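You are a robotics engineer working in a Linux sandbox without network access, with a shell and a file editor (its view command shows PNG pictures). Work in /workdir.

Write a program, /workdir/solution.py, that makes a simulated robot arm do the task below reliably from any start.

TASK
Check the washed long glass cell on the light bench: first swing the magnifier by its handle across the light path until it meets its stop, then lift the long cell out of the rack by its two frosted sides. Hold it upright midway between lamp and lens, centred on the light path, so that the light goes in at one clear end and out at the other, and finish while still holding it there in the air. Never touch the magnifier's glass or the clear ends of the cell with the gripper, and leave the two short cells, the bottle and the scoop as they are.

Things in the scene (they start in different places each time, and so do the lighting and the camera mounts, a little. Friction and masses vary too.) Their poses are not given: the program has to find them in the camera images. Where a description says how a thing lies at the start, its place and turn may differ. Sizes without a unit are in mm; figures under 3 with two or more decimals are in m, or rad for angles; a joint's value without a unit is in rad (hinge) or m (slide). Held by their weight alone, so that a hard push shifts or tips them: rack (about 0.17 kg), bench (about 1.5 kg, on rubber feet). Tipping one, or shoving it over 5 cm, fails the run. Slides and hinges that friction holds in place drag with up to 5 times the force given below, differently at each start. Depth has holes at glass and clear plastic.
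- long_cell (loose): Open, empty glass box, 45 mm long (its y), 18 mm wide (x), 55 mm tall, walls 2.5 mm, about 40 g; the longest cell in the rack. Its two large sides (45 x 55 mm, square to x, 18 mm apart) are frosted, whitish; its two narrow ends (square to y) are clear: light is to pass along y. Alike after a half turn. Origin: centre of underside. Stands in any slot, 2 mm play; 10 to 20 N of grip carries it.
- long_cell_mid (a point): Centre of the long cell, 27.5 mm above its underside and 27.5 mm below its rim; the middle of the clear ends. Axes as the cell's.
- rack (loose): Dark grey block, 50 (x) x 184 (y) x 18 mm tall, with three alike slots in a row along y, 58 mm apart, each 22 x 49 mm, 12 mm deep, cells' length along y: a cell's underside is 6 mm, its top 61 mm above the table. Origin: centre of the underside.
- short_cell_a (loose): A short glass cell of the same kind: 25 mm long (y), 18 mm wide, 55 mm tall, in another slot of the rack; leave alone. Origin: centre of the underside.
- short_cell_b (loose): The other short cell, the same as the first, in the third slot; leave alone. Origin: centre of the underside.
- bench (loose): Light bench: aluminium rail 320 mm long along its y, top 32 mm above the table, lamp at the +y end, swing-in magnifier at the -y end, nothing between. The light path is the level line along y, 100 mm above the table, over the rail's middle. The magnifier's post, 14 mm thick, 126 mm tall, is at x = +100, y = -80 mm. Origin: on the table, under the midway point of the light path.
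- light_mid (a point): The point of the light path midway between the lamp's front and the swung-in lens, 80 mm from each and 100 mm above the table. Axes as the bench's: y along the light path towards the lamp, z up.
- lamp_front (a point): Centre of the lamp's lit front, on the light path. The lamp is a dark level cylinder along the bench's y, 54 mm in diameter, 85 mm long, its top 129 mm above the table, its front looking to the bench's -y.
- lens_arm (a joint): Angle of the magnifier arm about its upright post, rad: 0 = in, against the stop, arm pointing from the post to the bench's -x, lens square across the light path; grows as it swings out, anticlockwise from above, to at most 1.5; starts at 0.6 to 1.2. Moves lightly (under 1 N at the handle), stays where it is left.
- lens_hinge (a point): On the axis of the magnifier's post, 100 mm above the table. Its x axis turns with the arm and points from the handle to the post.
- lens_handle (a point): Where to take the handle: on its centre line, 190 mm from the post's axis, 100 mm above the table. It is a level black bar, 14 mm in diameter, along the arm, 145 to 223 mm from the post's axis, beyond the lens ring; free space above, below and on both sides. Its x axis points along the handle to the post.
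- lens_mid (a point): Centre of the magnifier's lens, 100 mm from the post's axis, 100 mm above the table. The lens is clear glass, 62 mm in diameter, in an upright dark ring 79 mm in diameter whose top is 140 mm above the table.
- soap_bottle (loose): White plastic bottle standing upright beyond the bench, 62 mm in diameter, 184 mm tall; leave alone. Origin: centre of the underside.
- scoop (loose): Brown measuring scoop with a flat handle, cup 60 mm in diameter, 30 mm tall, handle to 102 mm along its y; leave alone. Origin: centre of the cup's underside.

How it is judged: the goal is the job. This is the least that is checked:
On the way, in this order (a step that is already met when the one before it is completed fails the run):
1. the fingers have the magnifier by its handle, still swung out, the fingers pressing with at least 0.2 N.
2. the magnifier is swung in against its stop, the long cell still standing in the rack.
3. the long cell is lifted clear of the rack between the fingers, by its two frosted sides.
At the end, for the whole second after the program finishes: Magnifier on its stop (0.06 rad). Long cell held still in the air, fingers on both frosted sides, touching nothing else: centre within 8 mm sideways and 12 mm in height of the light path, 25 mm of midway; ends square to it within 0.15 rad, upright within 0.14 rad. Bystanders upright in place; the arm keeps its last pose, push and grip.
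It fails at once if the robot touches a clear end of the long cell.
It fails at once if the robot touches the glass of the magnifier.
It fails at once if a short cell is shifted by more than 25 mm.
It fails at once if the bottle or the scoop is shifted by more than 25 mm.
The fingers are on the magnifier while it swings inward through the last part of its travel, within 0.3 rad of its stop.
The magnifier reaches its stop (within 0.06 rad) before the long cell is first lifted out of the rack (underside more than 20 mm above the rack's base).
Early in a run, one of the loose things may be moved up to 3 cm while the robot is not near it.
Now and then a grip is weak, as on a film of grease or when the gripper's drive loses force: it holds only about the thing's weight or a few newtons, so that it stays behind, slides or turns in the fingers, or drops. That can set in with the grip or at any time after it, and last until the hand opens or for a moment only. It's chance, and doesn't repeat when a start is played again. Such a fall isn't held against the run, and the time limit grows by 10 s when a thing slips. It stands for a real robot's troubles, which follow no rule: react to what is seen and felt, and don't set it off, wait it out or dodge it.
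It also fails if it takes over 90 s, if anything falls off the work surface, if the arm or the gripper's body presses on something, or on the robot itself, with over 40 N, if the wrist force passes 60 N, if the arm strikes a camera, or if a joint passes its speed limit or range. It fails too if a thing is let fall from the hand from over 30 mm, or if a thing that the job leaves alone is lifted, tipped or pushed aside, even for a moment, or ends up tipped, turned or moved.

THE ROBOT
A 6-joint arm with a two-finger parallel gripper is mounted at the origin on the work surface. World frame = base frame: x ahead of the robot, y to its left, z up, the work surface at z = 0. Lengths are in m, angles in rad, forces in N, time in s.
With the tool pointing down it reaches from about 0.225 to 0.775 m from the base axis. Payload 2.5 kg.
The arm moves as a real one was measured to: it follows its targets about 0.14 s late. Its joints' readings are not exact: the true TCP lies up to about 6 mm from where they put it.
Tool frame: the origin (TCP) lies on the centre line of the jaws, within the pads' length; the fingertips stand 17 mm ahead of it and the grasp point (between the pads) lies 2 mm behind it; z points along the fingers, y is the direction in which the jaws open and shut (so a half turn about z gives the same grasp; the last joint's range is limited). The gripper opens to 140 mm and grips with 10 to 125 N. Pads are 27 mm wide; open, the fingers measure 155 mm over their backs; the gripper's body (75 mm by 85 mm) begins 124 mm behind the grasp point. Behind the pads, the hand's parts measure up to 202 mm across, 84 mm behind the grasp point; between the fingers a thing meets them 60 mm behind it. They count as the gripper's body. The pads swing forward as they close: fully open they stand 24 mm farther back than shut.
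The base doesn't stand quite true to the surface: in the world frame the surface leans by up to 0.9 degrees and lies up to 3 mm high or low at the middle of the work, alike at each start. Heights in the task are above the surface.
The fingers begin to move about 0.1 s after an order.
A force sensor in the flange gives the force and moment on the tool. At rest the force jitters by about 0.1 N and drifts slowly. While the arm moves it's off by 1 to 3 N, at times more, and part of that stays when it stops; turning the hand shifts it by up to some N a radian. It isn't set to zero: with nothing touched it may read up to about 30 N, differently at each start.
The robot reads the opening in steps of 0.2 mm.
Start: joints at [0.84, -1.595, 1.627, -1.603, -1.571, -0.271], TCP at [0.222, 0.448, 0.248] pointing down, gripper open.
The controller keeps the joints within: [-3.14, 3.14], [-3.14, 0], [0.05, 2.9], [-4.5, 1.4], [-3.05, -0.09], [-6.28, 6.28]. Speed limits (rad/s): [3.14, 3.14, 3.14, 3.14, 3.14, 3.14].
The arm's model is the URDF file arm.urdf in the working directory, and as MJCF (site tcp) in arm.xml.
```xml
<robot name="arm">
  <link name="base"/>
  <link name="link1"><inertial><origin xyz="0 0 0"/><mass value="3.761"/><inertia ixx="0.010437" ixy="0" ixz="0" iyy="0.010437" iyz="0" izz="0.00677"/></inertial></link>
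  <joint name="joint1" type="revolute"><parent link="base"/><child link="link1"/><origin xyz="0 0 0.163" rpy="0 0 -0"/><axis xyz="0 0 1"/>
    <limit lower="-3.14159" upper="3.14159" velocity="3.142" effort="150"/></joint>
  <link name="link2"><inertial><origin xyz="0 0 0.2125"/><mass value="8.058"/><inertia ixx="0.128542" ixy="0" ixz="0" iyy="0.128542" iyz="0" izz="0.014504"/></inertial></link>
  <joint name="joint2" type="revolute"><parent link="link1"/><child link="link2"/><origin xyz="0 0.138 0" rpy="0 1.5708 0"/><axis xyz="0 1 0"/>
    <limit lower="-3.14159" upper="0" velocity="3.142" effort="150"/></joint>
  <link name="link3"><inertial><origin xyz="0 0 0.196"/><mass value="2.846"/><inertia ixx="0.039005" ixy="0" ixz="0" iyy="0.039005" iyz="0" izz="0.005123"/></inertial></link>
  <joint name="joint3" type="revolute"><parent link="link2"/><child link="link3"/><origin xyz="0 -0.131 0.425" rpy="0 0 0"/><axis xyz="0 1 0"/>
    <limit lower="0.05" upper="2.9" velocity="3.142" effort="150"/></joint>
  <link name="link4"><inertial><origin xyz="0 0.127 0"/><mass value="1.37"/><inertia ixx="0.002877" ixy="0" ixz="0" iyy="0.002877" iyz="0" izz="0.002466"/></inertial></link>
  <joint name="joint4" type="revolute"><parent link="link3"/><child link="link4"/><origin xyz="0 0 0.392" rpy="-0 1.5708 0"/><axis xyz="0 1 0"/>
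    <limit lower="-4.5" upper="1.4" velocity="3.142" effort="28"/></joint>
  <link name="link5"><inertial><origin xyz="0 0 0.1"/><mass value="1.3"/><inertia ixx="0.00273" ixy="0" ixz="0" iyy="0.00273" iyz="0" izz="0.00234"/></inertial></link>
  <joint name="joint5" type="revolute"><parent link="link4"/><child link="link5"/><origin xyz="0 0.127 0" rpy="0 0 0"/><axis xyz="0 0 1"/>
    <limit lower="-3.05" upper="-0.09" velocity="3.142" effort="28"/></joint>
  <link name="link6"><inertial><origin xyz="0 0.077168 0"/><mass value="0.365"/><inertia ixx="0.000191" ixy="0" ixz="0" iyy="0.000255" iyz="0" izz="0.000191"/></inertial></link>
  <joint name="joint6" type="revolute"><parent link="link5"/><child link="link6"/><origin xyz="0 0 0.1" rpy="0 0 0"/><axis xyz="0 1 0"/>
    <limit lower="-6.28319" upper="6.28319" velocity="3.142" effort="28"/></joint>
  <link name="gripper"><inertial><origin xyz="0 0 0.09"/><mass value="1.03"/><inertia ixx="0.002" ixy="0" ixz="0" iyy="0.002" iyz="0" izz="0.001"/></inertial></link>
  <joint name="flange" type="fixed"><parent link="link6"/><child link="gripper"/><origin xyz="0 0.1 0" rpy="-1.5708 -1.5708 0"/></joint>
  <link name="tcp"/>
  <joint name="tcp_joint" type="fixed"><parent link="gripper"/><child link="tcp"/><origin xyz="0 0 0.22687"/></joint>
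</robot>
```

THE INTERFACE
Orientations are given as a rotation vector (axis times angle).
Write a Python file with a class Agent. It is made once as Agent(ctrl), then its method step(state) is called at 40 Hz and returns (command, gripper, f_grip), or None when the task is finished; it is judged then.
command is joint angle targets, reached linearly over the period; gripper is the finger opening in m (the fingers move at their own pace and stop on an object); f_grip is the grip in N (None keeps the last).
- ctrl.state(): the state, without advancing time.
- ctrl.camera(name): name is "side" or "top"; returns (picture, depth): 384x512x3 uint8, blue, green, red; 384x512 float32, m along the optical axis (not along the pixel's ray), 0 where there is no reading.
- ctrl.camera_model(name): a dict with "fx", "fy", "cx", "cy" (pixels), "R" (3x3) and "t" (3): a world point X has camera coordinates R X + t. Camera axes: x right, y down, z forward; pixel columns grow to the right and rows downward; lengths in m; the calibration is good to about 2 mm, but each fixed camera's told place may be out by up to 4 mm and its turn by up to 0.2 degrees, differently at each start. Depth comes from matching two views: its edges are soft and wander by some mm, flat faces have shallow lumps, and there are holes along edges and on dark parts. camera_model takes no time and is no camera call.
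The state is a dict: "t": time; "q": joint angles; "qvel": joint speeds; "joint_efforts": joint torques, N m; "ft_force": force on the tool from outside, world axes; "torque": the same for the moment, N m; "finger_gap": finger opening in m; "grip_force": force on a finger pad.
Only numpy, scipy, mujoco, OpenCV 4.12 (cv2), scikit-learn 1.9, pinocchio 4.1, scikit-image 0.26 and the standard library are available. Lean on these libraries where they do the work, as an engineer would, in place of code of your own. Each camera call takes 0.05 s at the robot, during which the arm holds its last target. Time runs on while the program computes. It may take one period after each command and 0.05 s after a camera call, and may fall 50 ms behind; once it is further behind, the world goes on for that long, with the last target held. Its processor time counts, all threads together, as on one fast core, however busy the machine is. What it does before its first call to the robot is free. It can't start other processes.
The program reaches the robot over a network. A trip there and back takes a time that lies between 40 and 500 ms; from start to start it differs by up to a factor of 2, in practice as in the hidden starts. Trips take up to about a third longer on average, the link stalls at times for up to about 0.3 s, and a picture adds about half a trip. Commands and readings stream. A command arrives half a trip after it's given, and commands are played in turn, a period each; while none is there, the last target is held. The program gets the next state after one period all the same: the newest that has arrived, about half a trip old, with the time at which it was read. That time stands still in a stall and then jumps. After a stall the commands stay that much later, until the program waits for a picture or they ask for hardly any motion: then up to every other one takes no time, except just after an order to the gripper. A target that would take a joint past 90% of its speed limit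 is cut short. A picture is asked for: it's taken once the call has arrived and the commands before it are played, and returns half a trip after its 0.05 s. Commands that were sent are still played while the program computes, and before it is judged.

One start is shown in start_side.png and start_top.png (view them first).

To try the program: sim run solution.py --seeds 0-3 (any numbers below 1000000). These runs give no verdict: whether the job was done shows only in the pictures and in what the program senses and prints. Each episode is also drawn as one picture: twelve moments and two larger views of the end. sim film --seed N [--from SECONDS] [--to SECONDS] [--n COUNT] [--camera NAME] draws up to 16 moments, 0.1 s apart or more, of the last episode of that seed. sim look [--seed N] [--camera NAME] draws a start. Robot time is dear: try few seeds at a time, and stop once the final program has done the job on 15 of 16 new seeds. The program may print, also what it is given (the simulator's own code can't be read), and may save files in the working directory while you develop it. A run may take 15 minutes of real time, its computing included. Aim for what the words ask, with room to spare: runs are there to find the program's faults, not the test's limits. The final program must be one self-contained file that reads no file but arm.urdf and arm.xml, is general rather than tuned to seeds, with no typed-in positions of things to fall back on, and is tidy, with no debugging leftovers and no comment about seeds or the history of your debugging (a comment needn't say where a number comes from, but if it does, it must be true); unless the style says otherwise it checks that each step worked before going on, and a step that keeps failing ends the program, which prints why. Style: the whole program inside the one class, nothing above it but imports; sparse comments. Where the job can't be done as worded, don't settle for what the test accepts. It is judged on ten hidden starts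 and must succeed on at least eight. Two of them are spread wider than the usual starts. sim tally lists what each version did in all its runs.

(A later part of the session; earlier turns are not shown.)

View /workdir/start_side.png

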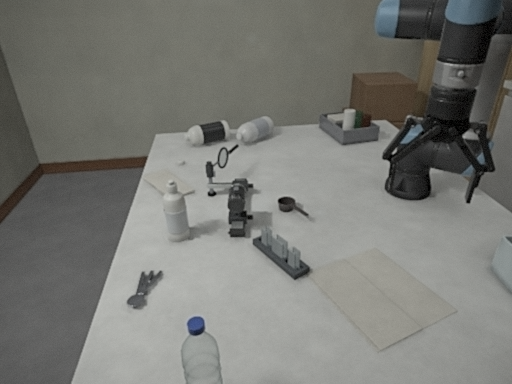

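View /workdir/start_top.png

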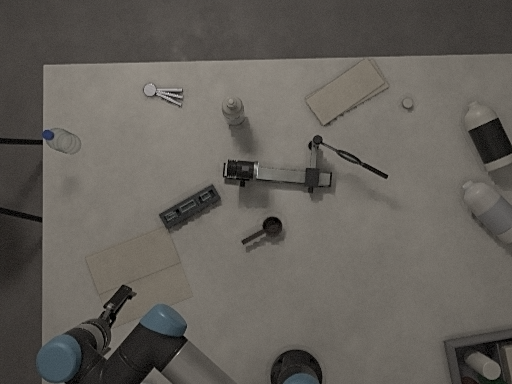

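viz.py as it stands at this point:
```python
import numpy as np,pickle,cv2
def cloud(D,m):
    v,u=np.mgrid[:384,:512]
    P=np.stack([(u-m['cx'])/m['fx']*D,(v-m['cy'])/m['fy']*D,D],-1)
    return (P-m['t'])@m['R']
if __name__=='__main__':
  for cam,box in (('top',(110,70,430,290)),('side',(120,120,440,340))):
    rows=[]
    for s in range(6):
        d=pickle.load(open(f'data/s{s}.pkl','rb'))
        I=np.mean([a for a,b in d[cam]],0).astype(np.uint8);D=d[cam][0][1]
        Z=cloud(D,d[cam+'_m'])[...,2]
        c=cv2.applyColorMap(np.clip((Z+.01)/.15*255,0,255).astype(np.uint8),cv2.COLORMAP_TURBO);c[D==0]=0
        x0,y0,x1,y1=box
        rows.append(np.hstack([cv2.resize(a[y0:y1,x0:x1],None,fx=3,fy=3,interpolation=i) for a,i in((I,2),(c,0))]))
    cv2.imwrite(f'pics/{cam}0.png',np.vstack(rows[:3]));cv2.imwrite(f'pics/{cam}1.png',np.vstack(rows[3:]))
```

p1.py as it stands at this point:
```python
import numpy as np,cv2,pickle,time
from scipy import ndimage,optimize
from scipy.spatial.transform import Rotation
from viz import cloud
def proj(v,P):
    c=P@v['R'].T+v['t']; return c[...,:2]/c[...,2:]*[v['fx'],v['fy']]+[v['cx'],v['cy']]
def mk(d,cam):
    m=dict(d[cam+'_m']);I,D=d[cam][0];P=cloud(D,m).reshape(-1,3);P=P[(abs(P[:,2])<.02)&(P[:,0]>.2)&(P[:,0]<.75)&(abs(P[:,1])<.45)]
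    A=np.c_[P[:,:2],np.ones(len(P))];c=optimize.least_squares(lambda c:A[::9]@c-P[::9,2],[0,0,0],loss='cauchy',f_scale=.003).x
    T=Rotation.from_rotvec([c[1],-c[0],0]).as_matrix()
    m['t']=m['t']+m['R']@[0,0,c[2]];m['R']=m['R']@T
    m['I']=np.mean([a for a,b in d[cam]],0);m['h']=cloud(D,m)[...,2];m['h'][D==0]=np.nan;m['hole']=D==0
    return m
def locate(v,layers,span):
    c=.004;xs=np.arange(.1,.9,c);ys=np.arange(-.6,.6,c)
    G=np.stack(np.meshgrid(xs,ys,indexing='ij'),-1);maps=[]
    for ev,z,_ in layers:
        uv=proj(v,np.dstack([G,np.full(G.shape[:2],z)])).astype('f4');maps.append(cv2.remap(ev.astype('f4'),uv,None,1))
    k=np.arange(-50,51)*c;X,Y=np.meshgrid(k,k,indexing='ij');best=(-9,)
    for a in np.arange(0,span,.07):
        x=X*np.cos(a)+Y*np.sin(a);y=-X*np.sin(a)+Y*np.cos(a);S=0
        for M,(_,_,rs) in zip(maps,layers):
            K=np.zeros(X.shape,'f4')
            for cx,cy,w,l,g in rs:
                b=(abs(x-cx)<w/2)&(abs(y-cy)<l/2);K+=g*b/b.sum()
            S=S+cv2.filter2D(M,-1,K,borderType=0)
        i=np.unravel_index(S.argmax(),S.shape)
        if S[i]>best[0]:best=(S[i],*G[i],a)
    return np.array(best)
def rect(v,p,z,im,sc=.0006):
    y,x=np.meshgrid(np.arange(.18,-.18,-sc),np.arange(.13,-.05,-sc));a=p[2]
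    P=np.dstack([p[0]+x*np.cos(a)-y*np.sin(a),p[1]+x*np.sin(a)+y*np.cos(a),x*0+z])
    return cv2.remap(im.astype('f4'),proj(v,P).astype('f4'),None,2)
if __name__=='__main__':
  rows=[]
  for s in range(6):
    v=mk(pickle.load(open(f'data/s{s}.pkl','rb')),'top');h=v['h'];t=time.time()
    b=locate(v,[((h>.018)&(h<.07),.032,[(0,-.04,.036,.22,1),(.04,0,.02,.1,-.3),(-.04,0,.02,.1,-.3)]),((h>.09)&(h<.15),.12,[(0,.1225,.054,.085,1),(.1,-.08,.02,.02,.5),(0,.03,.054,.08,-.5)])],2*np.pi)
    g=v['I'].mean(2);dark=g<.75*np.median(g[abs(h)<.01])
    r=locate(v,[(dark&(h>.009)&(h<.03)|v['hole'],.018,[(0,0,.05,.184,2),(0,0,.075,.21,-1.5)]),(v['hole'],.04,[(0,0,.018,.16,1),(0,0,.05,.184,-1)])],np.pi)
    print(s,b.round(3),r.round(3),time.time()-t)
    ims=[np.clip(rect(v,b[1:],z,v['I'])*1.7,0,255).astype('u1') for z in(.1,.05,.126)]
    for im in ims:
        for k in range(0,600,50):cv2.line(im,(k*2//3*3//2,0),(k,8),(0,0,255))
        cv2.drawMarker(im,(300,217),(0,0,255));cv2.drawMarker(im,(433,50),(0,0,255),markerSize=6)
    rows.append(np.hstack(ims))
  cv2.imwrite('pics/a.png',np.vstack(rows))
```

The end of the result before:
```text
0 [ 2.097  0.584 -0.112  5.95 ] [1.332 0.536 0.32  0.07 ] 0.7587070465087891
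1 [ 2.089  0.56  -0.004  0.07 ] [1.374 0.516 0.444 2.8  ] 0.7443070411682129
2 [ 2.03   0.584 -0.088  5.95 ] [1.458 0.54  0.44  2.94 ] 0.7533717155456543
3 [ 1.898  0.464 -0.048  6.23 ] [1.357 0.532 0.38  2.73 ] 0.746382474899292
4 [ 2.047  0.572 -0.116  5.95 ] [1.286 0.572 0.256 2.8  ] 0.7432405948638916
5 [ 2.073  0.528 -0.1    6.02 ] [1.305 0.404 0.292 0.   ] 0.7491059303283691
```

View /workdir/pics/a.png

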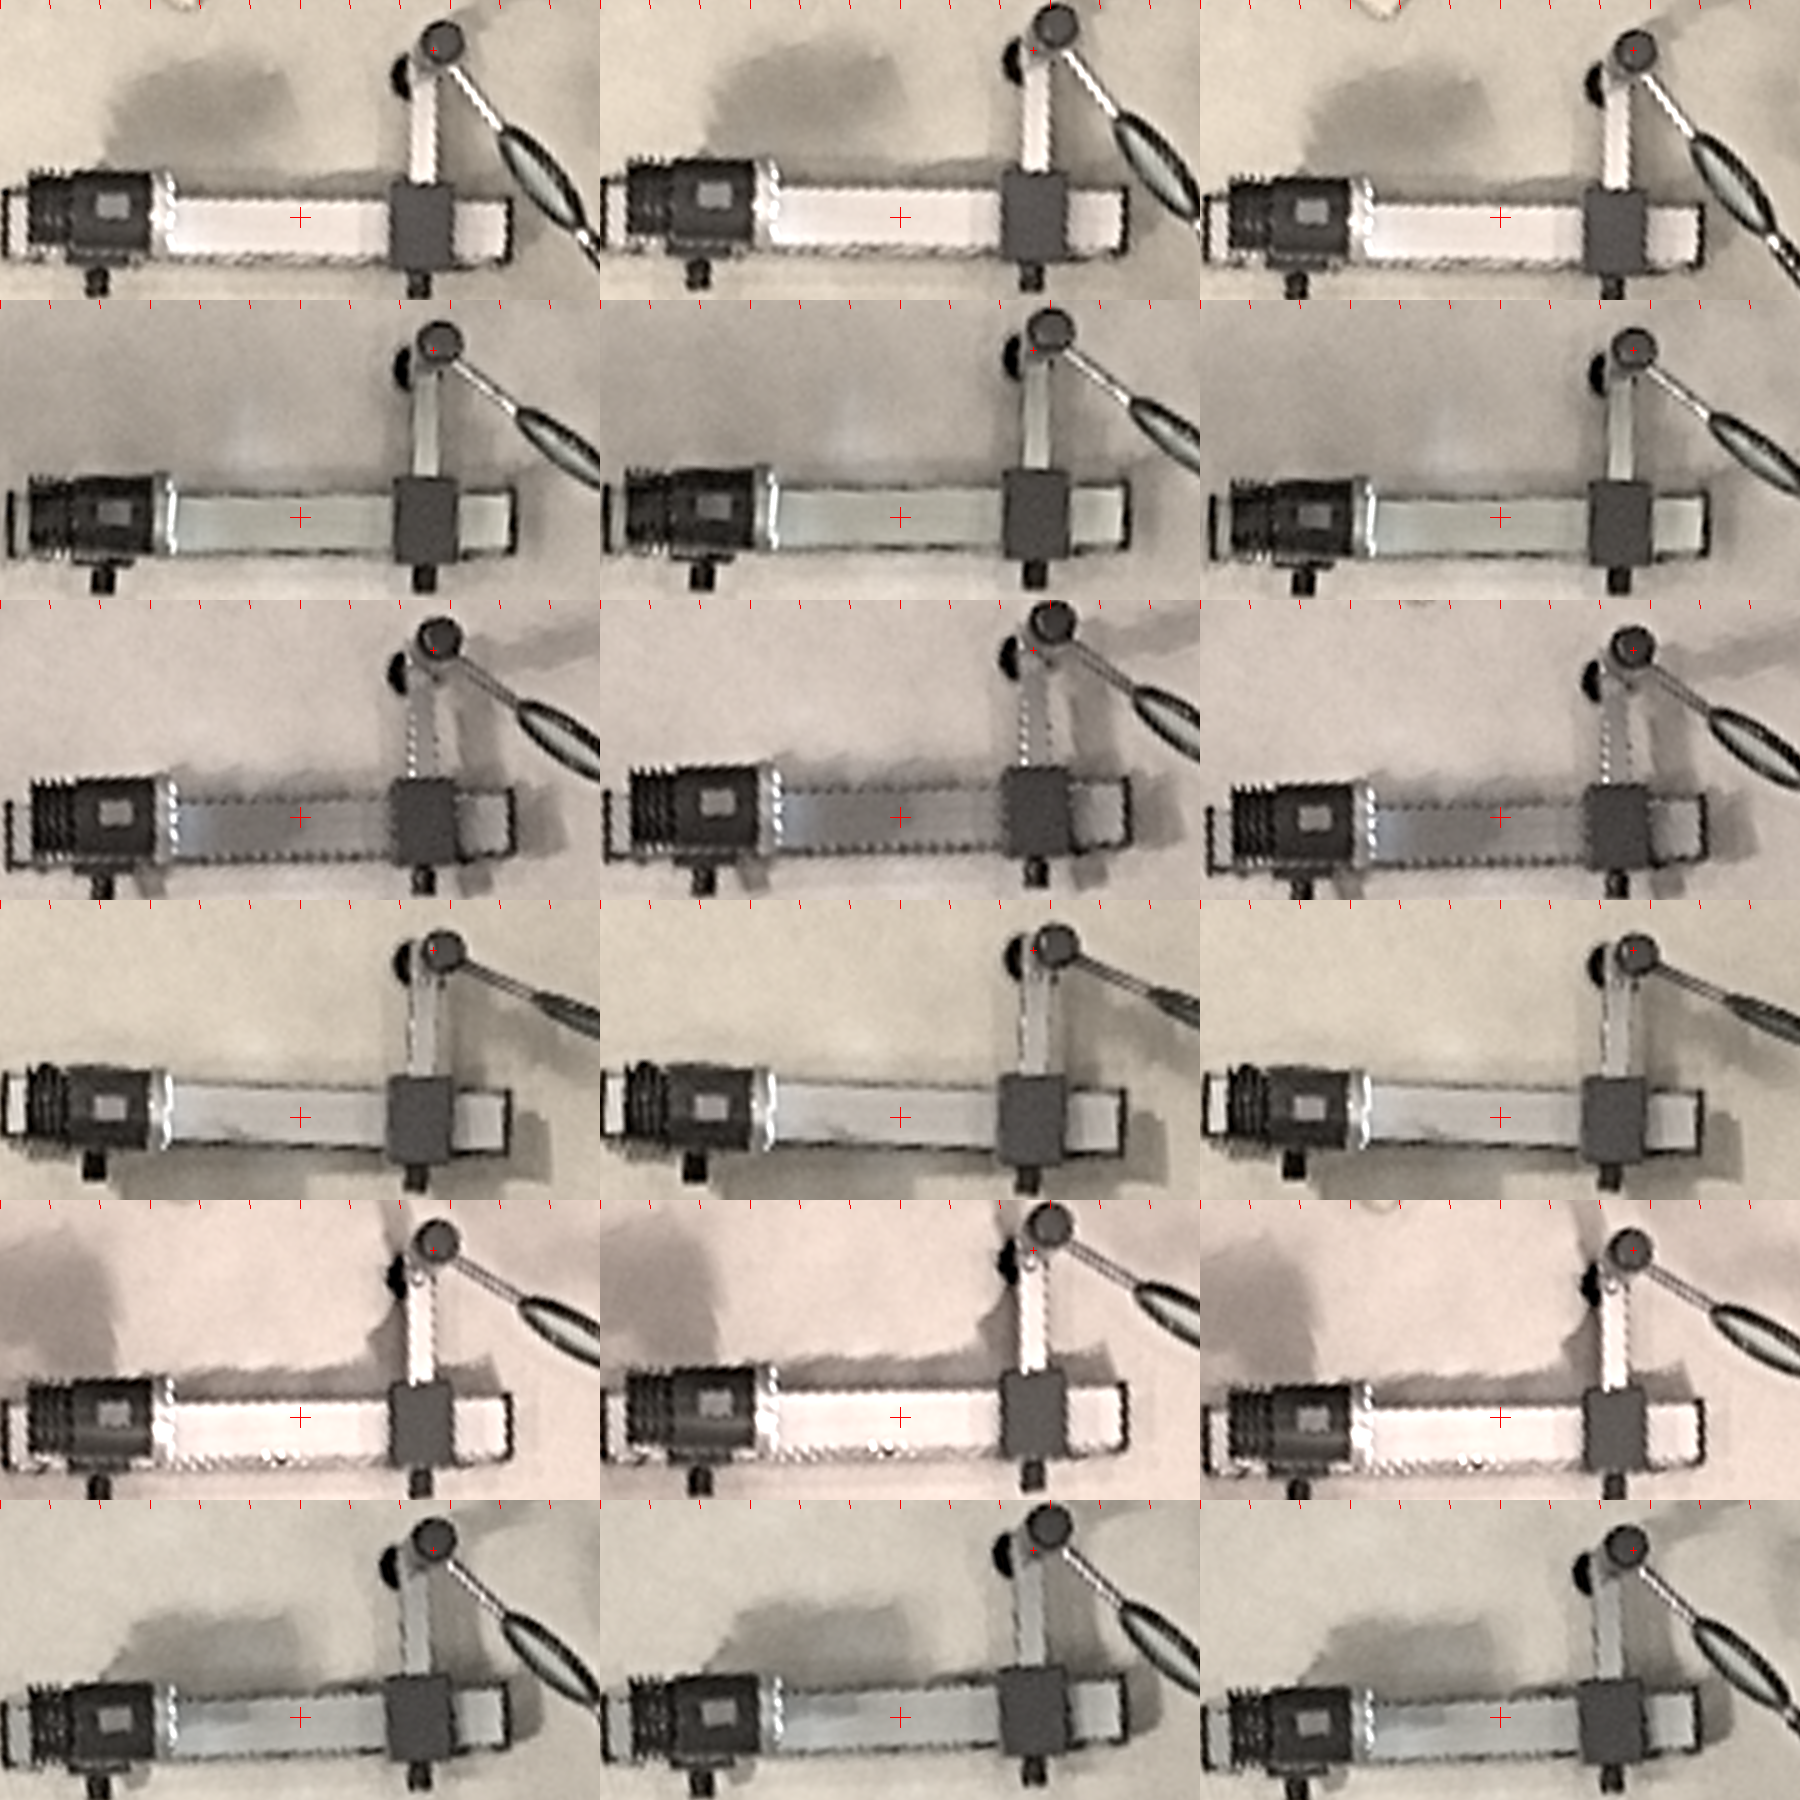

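```bash
cd /workdir; cat > solution.py <<'E'
import itertools

import cv2
import mujoco
import numpy as np
from scipy import ndimage
from scipy.optimize import least_squares
from scipy.spatial.transform import Rotation, Slerp


class Agent:
    """Swings the magnifier in, then holds the long cell in the light path.

    Places are in the table frame: z above the surface, x and y as the top camera sees them.
    """

    DT = 0.025
    PATH_Z = 0.1
    POST = (0.1, -0.08)
    HANDLE_RADIUS = 0.19
    SLOTS = (-0.058, 0.0, 0.058)
    CELL_MID_Z = 0.0335
    GRASP_Z = 0.045
    TRAVEL_Z = 0.23
    TRIES = 3

    class Failure(Exception):
        pass

    def __init__(self, ctrl):
        self.ctrl = ctrl
        self.model = mujoco.MjModel.from_xml_path("arm.xml")
        self.data = mujoco.MjData(self.model)
        self.table_rot, self.table_pos = np.eye(3), np.zeros(3)
        self.sightings = []
        self.state = self.q = None
        self.gap, self.grip = 0.04, 10.0
        self.plan = self.job()

    def step(self, state):
        self.state = state
        if self.q is None:
            self.q = np.array(state["q"])
        try:
            next(self.plan)
        except StopIteration:
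            return None
        except self.Failure as why:
            print("Stopped:", why)
            return None
        return self.q, self.gap, self.grip

    # The job

    def job(self):
        view = self.find_table()
        bench, rack = self.find_bench(view), self.find_rack(view)
        for place in (rack[:2], bench[:2], self.handle_pose(bench, 0.9)[0][:2]):
            yield from self.sight_fingers(view, place)
        bench = yield from self.swing_magnifier(bench)
        yield from self.check_cell(bench)

    def sight_fingers(self, scene, place):
        """Shows the fingers to the top camera to learn how it and the arm disagree there."""
        clutter = ~(scene["height"] < 0.012) | self.dark(scene)
        room = ndimage.distance_transform_edt(~ndimage.binary_opening(clutter))
        spots = self.grid(np.arange(-0.2, 0.2, 0.01), np.arange(-0.2, 0.2, 0.01), self.TRAVEL_Z)
        spots = spots.reshape(-1, 3) + [*place, 0]
        reach = np.hypot(spots[:, 0], spots[:, 1])
        spots = spots[(self.sample(room, self.project(scene, spots)) > 24)
                      & (reach > 0.36) & (reach < 0.62)]
        eye = -scene["R"].T @ scene["t"]
        for _ in range(self.TRIES):
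            if not len(spots):
                break
            spot = spots[np.argmin(np.linalg.norm(spots[:, :2] - place, axis=1))]
            lean = np.arctan2(spot[1] - eye[1], eye[2] - spot[2])
            tilt = Rotation.from_rotvec([lean - np.copysign(0.7, lean), 0, 0]).as_matrix()
            yield from self.move(spot, tilt @ self.pointing_down(0))
            yield from self.settle()
            shift = self.find_fingers(self.look("top"))
            if shift is not None:
                self.sightings.append((spot[:2], shift))
                return
            spots = spots[np.linalg.norm(spots - spot, axis=1) > 0.05]
        raise self.Failure("the top camera cannot make out the fingers")

    def swing_magnifier(self, bench):
        for attempt in range(self.TRIES + 1):
            yield from self.stand_back(bench)
            view = self.look("top", 2)
            bench = self.find_bench(view)
            angle = self.find_lens_angle(view, bench)
            if attempt and angle < 0.03:
                return bench
            if attempt < self.TRIES:
                yield from self.swing(bench, angle)
        raise self.Failure("the magnifier does not reach its stop")

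    def swing(self, bench, angle):
        pos, rot = self.handle_pose(bench, angle)
        self.gap = 0.06
        yield from self.move([*pos[:2], self.TRAVEL_Z], rot)
        if (yield from self.lower(pos)):
            width = yield from self.close(10.0)
            if abs(width - 0.014) < 0.004:
                yield from self.swing_to_stop(bench, angle)
        yield from self.release(0.05)
        yield from self.rise(self.TRAVEL_Z)

    def swing_to_stop(self, bench, angle):
        def arc(start, end):
            return lambda s: self.handle_pose(bench, start + s * (end - start))

        def push():
            return self.state["ft_force"] @ self.turn(bench[2])[:, 1]

        near = min(angle, 0.06)
        yield from self.follow(arc(angle, near), 1.0 + 2.5 * (angle - near))
        yield from self.settle()
        yield from self.follow(arc(near, -0.03), 4.0, steady=True)
        yield from self.settle()

    def check_cell(self, bench):
        view = self.look("top", 2)
        rack = self.find_rack(view)
        cell = self.find_long_cell(view, rack)
        yaw = (rack[2] + np.pi / 2) % np.pi - np.pi / 2
        self.gap = 0.04
        yield from self.move([*cell, self.TRAVEL_Z], self.pointing_down(yaw))
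        yield from self.rise(0.13)
        yield from self.settle()
        self.look("side")
        yield from self.lower([*cell, self.GRASP_Z])
        self.look("side")
        width = yield from self.close(20.0)
        self.look("side")
        yield from self.rise(0.12)
        yield from self.settle()
        self.look("side")
        yield from self.rise(0.21)
        yield from self.settle()
        self.look("side")
        yaw = (bench[2] + np.pi / 2) % np.pi - np.pi / 2
        yield from self.move([*bench[:2], 0.21], self.pointing_down(yaw))
        yield from self.settle()
        self.look("side")
        yield from self.lower([*bench[:2], self.PATH_Z + self.GRASP_Z - self.CELL_MID_Z])
        self.look("side")
        self.look("top")

    def handle_pose(self, bench, angle):
        post = self.place(bench, [*self.POST, self.PATH_Z])
        heading = bench[2] + angle
        pos = post - self.HANDLE_RADIUS * self.turn(heading)[:, 0]
        return pos, self.pointing_down(self.half_turn(bench[2]) + angle - np.pi / 2)

    # Motion

    def forward(self, q):
        self.data.qpos[:] = q
        mujoco.mj_kinematics(self.model, self.data)
        site = self.data.site("tcp")
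        return site.xpos.copy(), site.xmat.reshape(3, 3).copy()

    def disagreement(self, pos):
        """Seen minus reckoned place of the fingers, blended from the sightings."""
        if not self.sightings:
            return np.zeros(3)
        spots, shifts = map(np.array, zip(*self.sightings))
        weights = (np.sum((spots - pos[:2]) ** 2, axis=1) + 0.15 ** 2) ** -2
        return np.append(weights @ shifts / weights.sum(), 0)

    def pose(self, q):
        pos, rot = self.forward(q)
        pos = self.table_rot.T @ (pos - self.table_pos)
        return pos + self.disagreement(pos), self.table_rot.T @ rot

    def aim(self, pos, rot):
        q, jacobian = self.q.copy(), np.zeros((6, 6))
        for _ in range(3):
            now_pos, now_rot = self.pose(q)
            mujoco.mj_comPos(self.model, self.data)
            mujoco.mj_jacSite(self.model, self.data, jacobian[:3], jacobian[3:], 0)
            error = np.r_[pos - now_pos, Rotation.from_matrix(rot @ now_rot.T).as_rotvec()]
            q += np.linalg.lstsq(jacobian, error, rcond=1e-3)[0]
        low, high = self.model.jnt_range.T
        if np.abs(q - self.q).max() > 2.7 * self.DT or np.any((q < low) | (q > high)):
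            raise self.Failure("a place is out of the arm's reach")
        self.q = q

    def follow(self, path, duration, steady=False, until=None):
        """Runs along path(0..1); returns False if `until` broke it off."""
        steps = int(np.ceil(duration / self.DT))
        for s in np.arange(1, steps + 1) / steps:
            if until and until():
                return False
            self.aim(*path(s if steady else s ** 3 * (10 - 15 * s + 6 * s * s)))
            yield
        return True

    def move(self, pos, rot=None, speed=0.25, until=None):
        start, start_rot = self.pose(self.q)
        ends = Rotation.from_matrix([start_rot, start_rot if rot is None else rot])
        turning, way = Slerp([0, 1], ends), np.asarray(pos) - start
        duration = 0.4 + max(np.linalg.norm(way) / speed, (ends[1] * ends[0].inv()).magnitude() / 0.8)
        return (yield from self.follow(
            lambda s: (start + s * way, turning(min(s, 1.0)).as_matrix()), duration, until=until))

    def rise(self, height, speed=0.2):
        yield from self.move([*self.pose(self.q)[0][:2], height], speed=speed)

    def lower(self, pos):
        """Goes down to pos, and backs off if the hand meets something on the way."""
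        yield from self.settle()
        rest = self.state["ft_force"].copy()

        def blocked():
            return self.state["ft_force"][2] - rest[2] > 7

        if (yield from self.move(pos, speed=0.08, until=blocked)):
            yield from self.settle()
        if not blocked():
            return True
        yield from self.rise(self.pose(self.state["q"])[0][2] + 0.01)
        return False

    def stand_back(self, bench):
        spot = 0.3 * bench[:2] / np.linalg.norm(bench[:2])
        yield from self.move([*spot, self.TRAVEL_Z], self.pointing_down(-0.5))
        yield from self.settle()

    def wait(self, duration):
        end = self.state["t"] + duration
        while self.state["t"] < end:
            yield

    def settle(self):
        end = self.state["t"] + 2.0
        while np.abs(self.state["q"] - self.q).max() > 4e-4 and self.state["t"] < end:
            yield

    def close(self, force):
        self.gap, self.grip = 0.0, force
        end = self.state["t"] + 3.0
        while (self.state["grip_force"] < 0.5 * force and self.state["finger_gap"] > 0.002
               and self.state["t"] < end):
            yield
        yield from self.wait(0.3)
        return self.state["finger_gap"]

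    def release(self, gap):
        self.gap = gap
        end = self.state["t"] + 3.0
        while self.state["finger_gap"] < gap - 0.003:
            if self.state["t"] > end:
                raise self.Failure("the fingers do not open")
            yield

    # Perception

    def look(self, name, frames=1):
        pictures, depths = zip(*(self.ctrl.camera(name) for _ in range(frames)))
        view = dict(self.ctrl.camera_model(name))
        view["t"] = view["t"] + view["R"] @ self.table_pos
        view["R"] = view["R"] @ self.table_rot
        view["grey"] = np.mean(pictures, axis=(0, 3), dtype=np.float32)
        depth = np.ma.masked_equal(depths, 0).mean(axis=0).filled(np.nan)
        row, col = np.indices(depth.shape)
        rays = np.dstack([(col - view["cx"]) / view["fx"], (row - view["cy"]) / view["fy"],
                          np.ones(depth.shape)])
        view["points"] = (rays * depth[..., None] - view["t"]) @ view["R"]
        view["height"] = view["points"][..., 2]
        view["hole"] = np.isnan(depth)
        return view

    def find_table(self):
        planes = []
        for name in ("side", "top"):
            points = self.look(name)["points"][::3, ::3].reshape(-1, 3)
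            x, y, z = points.T
            points = points[(np.abs(z) < 0.025) & (x > 0.2) & (np.hypot(x, y) < 0.75)]
            if len(points) < 500:
                raise self.Failure("the table is not in view")
            terms = np.c_[points[:, :2], np.ones(len(points))]
            planes.append(least_squares(lambda c: terms @ c - points[:, 2], np.zeros(3),
                                        loss="cauchy", f_scale=0.003).x)
        slope_x, slope_y, level = np.mean(planes, axis=0)
        self.table_rot = Rotation.from_rotvec([slope_y, -slope_x, 0]).as_matrix()
        self.table_pos = np.array([0, 0, level])
        return self.look("top")

    def find_bench(self, view):
        height = view["height"]
        rail = [(0, -0.04, 0.036, 0.22, 1), (0.04, 0, 0.02, 0.1, -0.3), (-0.04, 0, 0.02, 0.1, -0.3)]
        tall = [(0, 0.1225, 0.054, 0.085, 1), (*self.POST, 0.02, 0.02, 0.5), (0, 0.03, 0.054, 0.08, -0.5)]
        score, bench = self.search(view, 2 * np.pi, [((height > 0.018) & (height < 0.07), 0.032, rail),
                                                     ((height > 0.09) & (height < 0.15), 0.12, tall)])
        if score < 1.3:
            raise self.Failure("the bench is not in view")
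        lamp = self.box((0, 0.125, self.PATH_Z), (0.054, 0.072, 0))
        carriage = self.box((0, self.POST[1], 0.046), (0.052, 0.04, 0.008))
        cap = [(self.POST[0] + 0.0135 * np.cos(a), self.POST[1] + 0.0135 * np.sin(a), 0.126)
               for a in np.linspace(0, 2 * np.pi, 12, endpoint=False)]
        return self.fit_outline(view, [lamp, carriage, np.array(cap)], self.place, bench)[0]

    def find_lens_angle(self, view, bench):
        def swung(angle, points):
            post = self.place(bench, [*self.POST, 0])
            return self.place([*post[:2], bench[2] + angle[0]], points)

        bar = self.grid(np.linspace(-0.22, -0.15, 15), [-0.003, 0, 0.003], self.PATH_Z)
        evidence = self.dark(view) & ~(view["height"] < 0.06)
        angles = np.arange(-0.1, 1.6, 0.01)
        scores = [self.sample(evidence, self.project(view, swung([a], bar))).mean() for a in angles]
        if max(scores) < 0.4:
            raise self.Failure("the magnifier's handle is not in view")
        handle = self.box((-0.186, 0, self.PATH_Z), (0.074, 0.014, 0))
        return self.fit_outline(view, [handle], swung, [angles[np.argmax(scores)]])[0][0]

    def find_rack(self, view):
        height, hole = view["height"], view["hole"]
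        block = self.dark(view) & (height > 0.007) & (height < 0.032) | hole
        score, rack = self.search(view, np.pi, [
            (block, 0.018, [(0, 0, 0.05, 0.184, 2), (0, 0, 0.075, 0.21, -1.5)]),
            (hole, 0.04, [(0, 0, 0.018, 0.16, 1), (0, 0, 0.05, 0.184, -1)])])
        if score < 0.8:
            raise self.Failure("the rack is not in view")
        body = self.box((0, 0, 0.009), (0.05, 0.184, 0.018))
        return self.fit_outline(view, [body], self.place, rack)[0]

    def find_long_cell(self, view, rack):
        """Glass leaves holes in the depth picture; the long cell leaves the longest."""
        cover = []
        for y in self.SLOTS:
            patch = self.grid(np.linspace(-0.009, 0.009, 7), y + np.linspace(-0.026, 0.026, 27), 0.04)
            cover.append(self.sample(view["hole"], self.project(view, self.place(rack, patch))).mean())
        self.cover = cover
        return self.place(rack, [0, self.SLOTS[np.argmax(cover)], 0])[:2]

    def pads(self):
        pos, rot = self.pose(self.q)
        middle = self.state["finger_gap"] / 2 + 0.00375
        return [pos + self.box((0, side * middle, -0.001), (0.027, 0.0075, 0.034)) @ rot.T
                for side in (-1, 1)]

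    def find_fingers(self, view):
        pos = self.pose(self.q)[0]
        pads = self.pads()
        points, normals = self.outline(view, pads)
        shifts = self.grid(np.arange(-0.02, 0.02, 0.001), np.arange(-0.02, 0.02, 0.001), 0).reshape(-1, 1, 3)
        pixels = self.project(view, points + shifts)
        contrast = self.sample(view["grey"], pixels + normals) - self.sample(view["grey"], pixels - normals)
        start = shifts[np.argmax(contrast.mean(axis=1)), 0, :2]
        shift, share = self.fit_outline(view, pads, lambda s, p: p + [*s, 0], start)
        return shift + self.disagreement(pos)[:2] if share > 0.6 else None

    def search(self, view, span, layers):
        """Best (x, y, yaw) for templates of weighted rectangles, each matched at its own height."""
        pitch = 0.004
        xs, ys = np.arange(0.15, 0.85, pitch), np.arange(-0.6, 0.65, pitch)
        maps = [self.sample(mask, self.project(view, self.grid(xs, ys, z))) for mask, z, _ in layers]
        window = self.grid(np.arange(-44, 45) * pitch, np.arange(-44, 45) * pitch, 0)
        best = -np.inf, None
        for yaw in np.arange(0, span, 0.07):
            x, y, _ = np.moveaxis(window @ self.turn(yaw), -1, 0)
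            score = 0
            for evidence, (_, _, rectangles) in zip(maps, layers):
                kernel = np.zeros(x.shape, np.float32)
                for mid_x, mid_y, width, length, weight in rectangles:
                    inside = (np.abs(x - mid_x) < width / 2) & (np.abs(y - mid_y) < length / 2)
                    kernel[inside] += weight / inside.sum()
                score = score + cv2.filter2D(evidence, -1, kernel, borderType=cv2.BORDER_CONSTANT)
            i, j = np.unravel_index(score.argmax(), score.shape)
            if score[i, j] > best[0]:
                best = score[i, j], np.array([xs[i], ys[j], yaw])
        return best

    def outline(self, view, parts, placed=lambda points: points):
        """Points along the silhouettes of convex parts, with their outward normals in the picture."""
        points, normals = [], []
        for part in parts:
            pixels = self.project(view, placed(part))
            hull = cv2.convexHull(pixels.astype(np.float32), returnPoints=False).ravel()
            for a, b in zip(hull, np.roll(hull, -1)):
                edge = pixels[b] - pixels[a]
                length = np.linalg.norm(edge)
                count = int(round(length))
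                for s in (np.arange(count) + 0.5) / max(count, 1):
                    points.append(part[a] + s * (part[b] - part[a]))
                    normals.append([edge[1] / length, -edge[0] / length])
        return np.array(points), np.array(normals)

    def fit_outline(self, view, parts, placed, params):
        """Fits dark parts to the picture's edges; also gives the share of the outline that fits."""
        for reach in (3.0, 2.0, 1.5):
            points, normals = self.outline(view, parts, lambda p: placed(params, p))
            pixels = self.project(view, placed(params, points))
            offsets = np.arange(-reach, reach + 0.01, 0.1)
            probes = pixels[:, None] + offsets[:, None] * normals[:, None]
            across = 0.75 * normals[:, None]
            contrast = (self.sample(view["grey"], probes + across)
                        - self.sample(view["grey"], probes - across))
            peak = contrast.max(axis=1)
            found = peak > max(0.35 * np.percentile(peak, 75), 4)
            if found.sum() < 12:
                return np.asarray(params), 0.0
            weights = np.maximum(contrast - 0.6 * peak[:, None], 1e-9)
            edges = pixels + (weights @ offsets / weights.sum(axis=1))[:, None] * normals

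            def misfit(x):
                gaps = edges - self.project(view, placed(x[:-1], points))
                return (np.sum(gaps * normals, axis=1) - x[-1])[found]

            # The last unknown lets the outline swell, as blur makes it do.
            fit = least_squares(misfit, np.append(params, 0), loss="cauchy", f_scale=0.4, x_scale="jac")
            params = fit.x[:-1]
        return params, np.sum(np.abs(fit.fun) < 0.7) / len(points)

    # Geometry and pictures

    @staticmethod
    def dark(view):
        return view["grey"] < 0.75 * np.median(view["grey"][np.abs(view["height"]) < 0.01])

    @staticmethod
    def sample(image, pixels):
        return ndimage.map_coordinates(image.astype(np.float32), [pixels[..., 1], pixels[..., 0]], order=1)

    @staticmethod
    def project(view, points):
        local = points @ view["R"].T + view["t"]
        return local[..., :2] / local[..., 2:] * [view["fx"], view["fy"]] + [view["cx"], view["cy"]]

    @staticmethod
    def grid(xs, ys, z):
        x, y = np.meshgrid(xs, ys, indexing="ij")
        return np.dstack([x, y, np.full(x.shape, z)])

    @staticmethod
    def box(centre, size):
        return np.array(list(itertools.product((-0.5, 0.5), repeat=3))) * size + centre

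    @staticmethod
    def turn(yaw):
        return Rotation.from_rotvec([0, 0, yaw]).as_matrix()

    @staticmethod
    def half_turn(yaw):
        return (yaw + np.pi / 2) % np.pi - np.pi / 2

    def place(self, frame, points):
        return np.asarray(points) @ self.turn(frame[2]).T + [frame[0], frame[1], 0]

    def pointing_down(self, jaw_yaw):
        return self.turn(jaw_yaw) @ np.array([[0, 1, 0], [1, 0, 0], [0, 0, -1.0]])
E
cat > off.py <<'E'
import pickle,numpy as np,cv2,time
from solution import Agent
class C:
    def __init__(s,d): s.d=d;s.i=0
    def camera(s,n): s.i+=1; return s.d[n][s.i%len(s.d[n])]
    def camera_model(s,n): return s.d[n+'_m']
class A(Agent):
    draws=[]
    def fit_outline(s,view,parts,placed,params):
        p,sh=super().fit_outline(view,parts,placed,params)
        pts,n=s.outline(view,parts,lambda x:placed(p,x)); s.draws.append(s.project(view,placed(p,pts))); s.sh.append(round(float(sh),2))
        return p,sh
def draw(g,pix,S=5,size=None):
    P=np.vstack(pix);c=((P.min(0)+P.max(0))/2).round().astype(int);w,h=size
    im=cv2.getRectSubPix(g.astype('f4'),(2*w+1,2*h+1),tuple(map(float,c)))
    im=cv2.cvtColor(np.clip(cv2.resize(im,None,fx=S,fy=S,interpolation=2)*1.3,0,255).astype('u1'),cv2.COLOR_GRAY2BGR)
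    for p in P: cv2.circle(im,tuple(((p-c+[w,h]+.5)*S-.5).round().astype(int)),1,(0,0,255),-1)
    return im
if __name__=='__main__':
  np.set_printoptions(precision=4,suppress=True);rows=[]
  for s in range(6):
    a=A(C(pickle.load(open(f'data/s{s}.pkl','rb'))));a.find_table()
    for k in range(2):
        t=time.process_time();a.draws=[];a.sh=[];v=a.look('top');b=a.find_bench(v);an=a.find_lens_angle(v,b);r=a.find_rack(v);c=a.find_long_cell(v,r)
        print(s,b,round(an,3),r,np.array(a.cover),a.sh,round(time.process_time()-t,2))
    rows.append(np.hstack([draw(v['grey'],a.draws[:2],4,(85,45)),draw(v['grey'],a.draws[2:],4,(40,45))]))
  cv2.imwrite('pics/a.png',np.vstack([np.hstack(rows[i:i+2]) for i in(0,2,4)]))
E
python off.py
```

View /workdir/pics/a.png

```text
0 [ 0.5837 -0.1112  5.9523] 0.682 [0.5397 0.3196 0.0409] [0.4628 0.4403 0.7534] [0.63, 0.95, 0.81] 0.75
0 [ 0.5837 -0.1112  5.952 ] 0.682 [0.5396 0.3197 0.0405] [0.4479 0.4296 0.7556] [0.62, 0.94, 0.84] 0.75
1 [ 0.5596 -0.0057  0.0872] 0.894 [0.5165 0.4435 2.8308] [0.6087 0.5945 0.8434] [0.63, 0.97, 0.81] 0.73
1 [ 0.5595 -0.0056  0.0868] 0.895 [0.5164 0.4434 2.8305] [0.6177 0.6021 0.845 ] [0.61, 0.97, 0.82] 0.75
2 [ 0.5837 -0.0891  5.9894] 0.912 [0.5402 0.441  2.957 ] [0.6239 0.8289 0.5715] [0.58, 0.92, 0.96] 0.73
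2 [ 0.5836 -0.0891  5.9882] 0.913 [0.5402 0.4411 2.957 ] [0.617  0.8287 0.5772] [0.62, 0.92, 0.94] 0.74
3 [ 0.4636 -0.0462  6.2076] 1.18 [0.5339 0.3852 2.7648] [0.5925 0.5835 0.8908] [0.69, 0.9, 0.85] 0.74
3 [ 0.4635 -0.0461  6.2076] 1.18 [0.5339 0.3852 2.7636] [0.6011 0.5825 0.8903] [0.69, 0.9, 0.86] 0.75
4 [ 0.5701 -0.1153  5.9806] 1.0 [0.5753 0.2574 2.7883] [0.5456 0.7737 0.4732] [0.72, 0.95, 0.99] 0.74
4 [ 0.5701 -0.1153  5.9801] 1.0 [0.5754 0.2574 2.7893] [0.5924 0.8002 0.5188] [0.72, 0.95, 1.0] 0.75
5 [ 0.527  -0.1005  6.0716] 0.763 [0.4029 0.2918 0.0318] [0.8324 0.5144 0.5819] [0.7, 0.94, 1.0] 0.74
5 [ 0.5271 -0.1006  6.0727] 0.761 [0.4029 0.2918 0.0315] [0.843  0.511  0.5341] [0.71, 0.95, 1.0] 0.75
```

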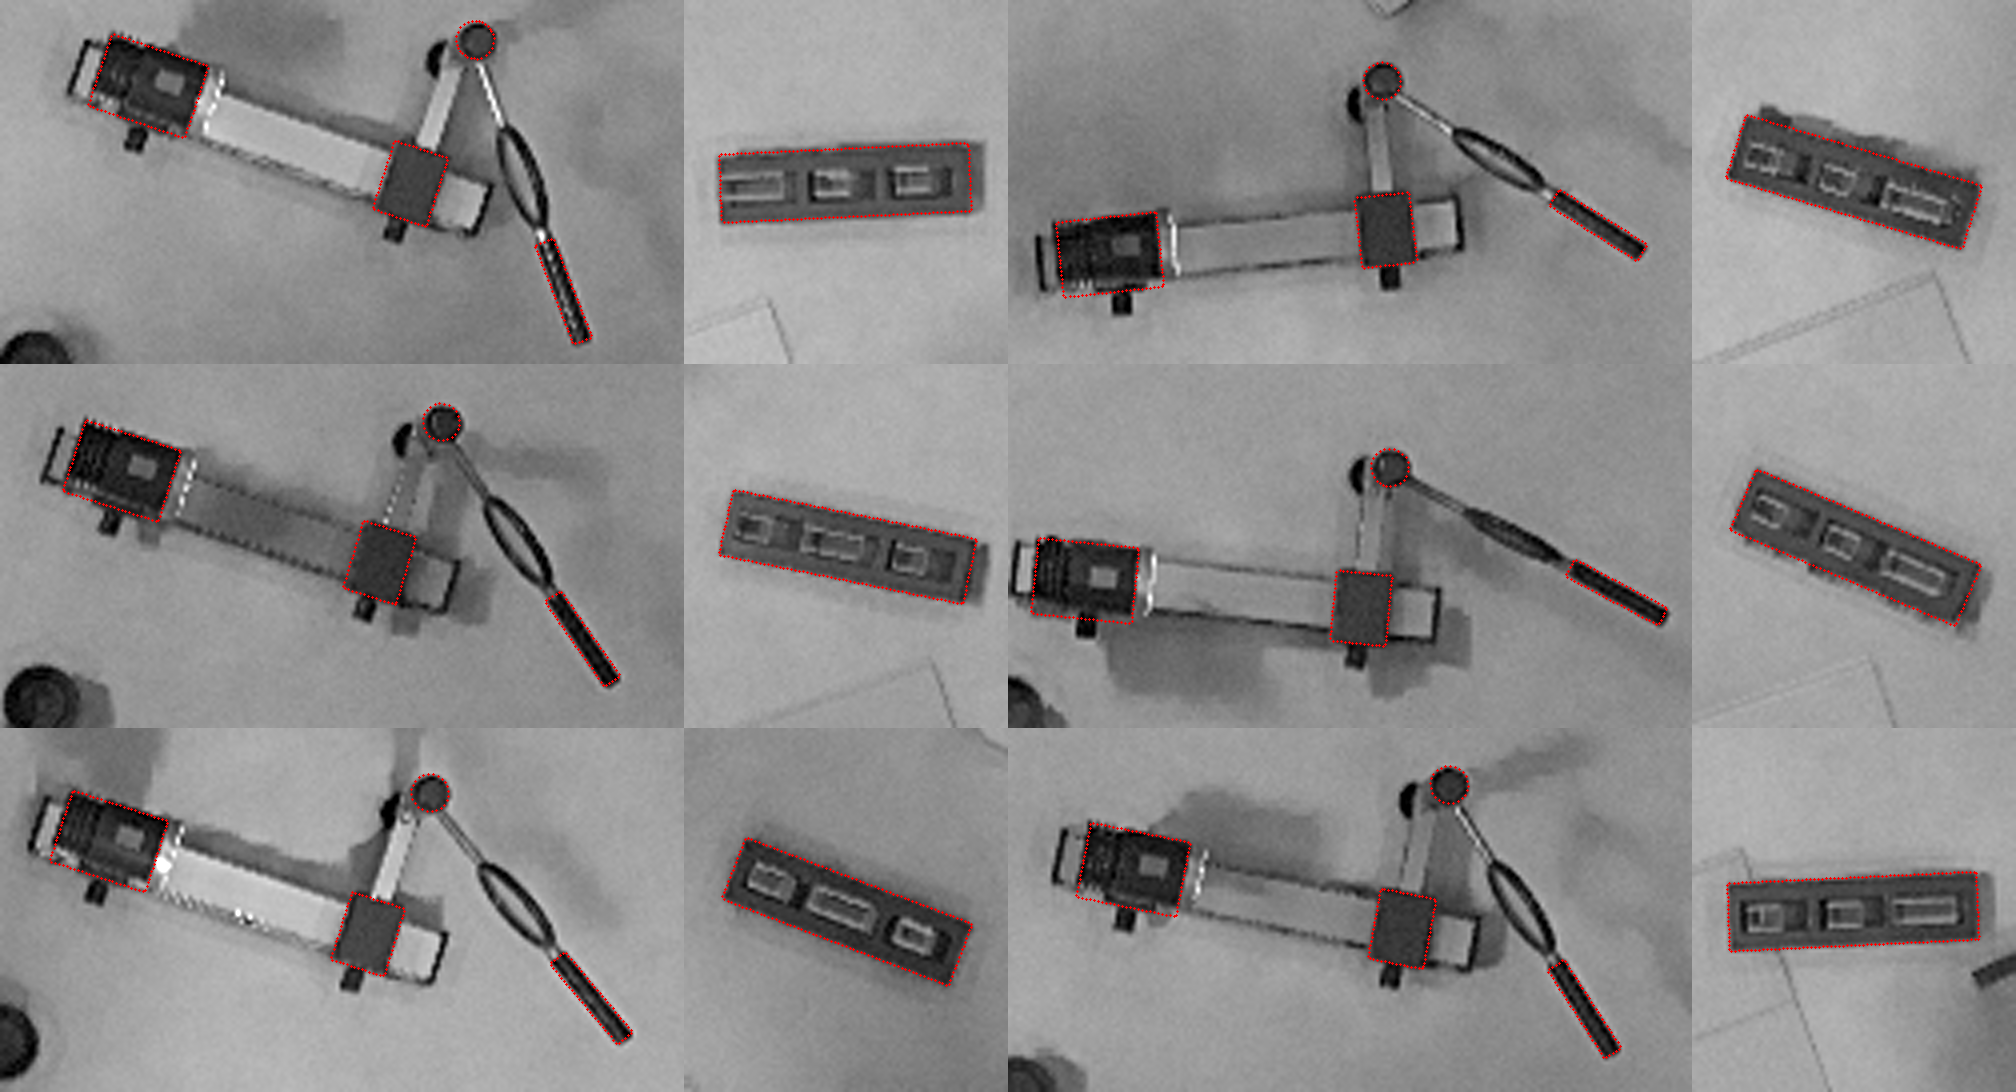

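```bash
cd /workdir; cat > dims.py <<'E'
from off import *
from scipy.optimize import least_squares
np.set_printoptions(precision=4,suppress=True)
for s in range(6):
    a=A(C(pickle.load(open(f'data/s{s}.pkl','rb'))));a.sh=[];a.find_table();v=a.look('top',4);b=a.find_bench(v);o=[]
    for c,sz in(((0,.125,.1),(.052,.072,0)),((0,-.08,.046),(.052,.04,.008))):
        p,sh=Agent.fit_outline(a,v,[a.box((0,0,c[2]),sz)],lambda x,P:a.place(b,P*[1+x[2],1+x[3],1]+[c[0]+x[0],c[1]+x[1],0]) if 0 else a.place(b,P*[1+x[2],1,1]+[c[0]+x[0],c[1]+x[1],0]),[0,0,0])
        o+=[p[0],p[1],sz[0]*(1+p[2]),sh]
    cap=np.array([(.1+.0135*np.cos(t),-.08+.0135*np.sin(t),.126) for t in np.linspace(0,6.283,12,endpoint=False)])
    p,sh=Agent.fit_outline(a,v,[cap],lambda x,P:a.place(b,P+[*x,0]),[0,0])
    q=a.place(b,a.grid([-.01,0,.01],[-.09,-.08,-.07],.05))
    print(np.array(o),p,a.sample(np.nan_to_num(v['height']),a.project(v,q)).mean())
E
sed -i 's/(0.054, 0.072, 0))/(0.05, 0.072, 0))/' solution.py; python dims.py
cat > wrap.py <<'E'

import pickle as _pk, os as _os
_Base = Agent
class Agent(_Base):
    def __init__(s, ctrl):
        np.set_printoptions(precision=4, suppress=True, linewidth=160)
        super().__init__(ctrl); s.log=[]; s.views=[]; s.ev=[]
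        s.tag=int(abs(ctrl.camera_model('top')['t'][0])*1e6); print('tag',s.tag)
        for n in ('find_bench','find_rack','find_lens_angle','find_long_cell','find_fingers','find_held_cell'):
            if hasattr(s,n): s._w(n)
        for n in ('lower','close','swing_to_stop','pick_cell','put_back','present_cell'):
            if hasattr(s,n): s._g(n)
    def _w(s,n):
        f=getattr(s,n)
        def g(*a,**k):
            r=f(*a,**k); print('%.1f'%s.state['t'],n,r); s.ev.append((n,s.state['t'],r)); return r
        setattr(s,n,g)
    def _g(s,n):
        f=getattr(s,n)
        def g(*a,**k):
            t=s.state['t']; r=yield from f(*a,**k); print('%.1f'%s.state['t'],n,r); s.ev.append((n,(t,s.state['t']),r)); return r
        setattr(s,n,g)
    def look(s,name,frames=1):
        v=super().look(name,frames)
        s.views.append(dict(v,points=None,name=name,state=s.state,q=s.q.copy(),pose=s.pose(s.q))); return v
    def step(s,st):
        try: r=super().step(st)
        except Exception:
            s.dump(); raise
        s.log.append((st,s.q.copy(),s.gap))
        if r is None: s.dump()
        return r
    def dump(s):
        _pk.dump(dict(log=s.log,views=s.views,ev=s.ev,sight=s.sightings,T=(s.table_rot,s.table_pos)),open('/workdir/data/r%d.pkl'%s.tag,'wb'))
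E
cat solution.py wrap.py > dev.py; sim run dev.py --seeds 0-2
```

```text
[-0.002   0.0006  0.0546  0.75    0.0006 -0.0018  0.0563  0.7059] [-0.0007 -0.0017] 0.045801472
[ 0.      0.0017  0.0478  0.6905  0.0009 -0.0007  0.0551  0.8548] [-0.0007 -0.0005] 0.046822045
[-0.0015  0.0003  0.0547  0.7386  0.0004 -0.0024  0.0528  0.7742] [-0.0011 -0.0019] 0.050182812
[ 0.0007  0.0009  0.0466  0.7439  0.0002 -0.0015  0.0555  0.7576] [-0.0004  0.0003] 0.045867354
[ 0.0031  0.0009  0.0418  0.7051  0.001  -0.0006  0.0535  0.7576] [-0.0009  0.0002] 0.04580705
[ 0.0028  0.0005  0.0436  0.825   0.0004 -0.0013  0.0521  0.7344] [-0.0015  0.0001] 0.047222055
seed 0: ran (50.48 s, 2.29 s of it while the program computed)
  peaks (forces smoothed over 0.04 s; joint_speed as a share of its limit): {'wrist_N': 4.86, 'joint_speed': 0.49}
  printed:
    tag 75995
    0.0 find_bench [ 0.5846 -0.1113  5.9424]
    0.0 find_rack [0.5396 0.3198 0.0403]
    3.6 find_fingers [0.0035 0.0004]
    6.4 find_fingers [0.0028 0.0031]
    8.6 find_fingers [0.0025 0.0029]
    11.1 find_bench [ 0.5873 -0.1293  5.936 ]
    11.1 find_lens_angle 0.6890596825216274
    16.7 lower True
    17.5 close 0.013356
    26.4 swing_to_stop None
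    30.6 find_bench [ 0.5889 -0.1253  5.9137]
    30.6 find_lens_angle 0.01088262198767127
    30.6 find_rack [0.5396 0.3197 0.0406]
    30.6 find_long_cell [0.5373 0.3776]
    38.7 lower True
    39.7 close 0.017384
    48.4 lower True
seed 1: ran (8.44 s, 0.79 s of it while the program computed)
  peaks (forces smoothed over 0.04 s; joint_speed as a share of its limit): {'wrist_N': 1.08, 'joint_speed': 0.32}
  printed:
    tag 97234
    0.0 find_bench [ 0.5602 -0.0053  0.0821]
    0.0 find_rack [0.5163 0.4434 2.831 ]
    3.5 find_fingers None
    5.0 find_fingers None
    6.7 find_fingers None
    Stopped: the top camera cannot make out the fingers
seed 2: ran (7.82 s, 0.87 s of it while the program computed)
  peaks (forces smoothed over 0.04 s; joint_speed as a share of its limit): {'wrist_N': 1.05, 'joint_speed': 0.31}
  printed:
    tag 63776
    0.0 find_bench [ 0.5842 -0.0892  5.9852]
    0.0 find_rack [0.5402 0.4408 2.9568]
    3.3 find_fingers None
    4.6 find_fingers None
    6.1 find_fingers None
    Stopped: the top camera cannot make out the fingers
seed 0 drawn, picture: /workdir/pics/film_10_0.png
seed 1 drawn, picture: /workdir/pics/film_10_1.png
seed 2 drawn, picture: /workdir/pics/film_10_2.png
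3 run
```

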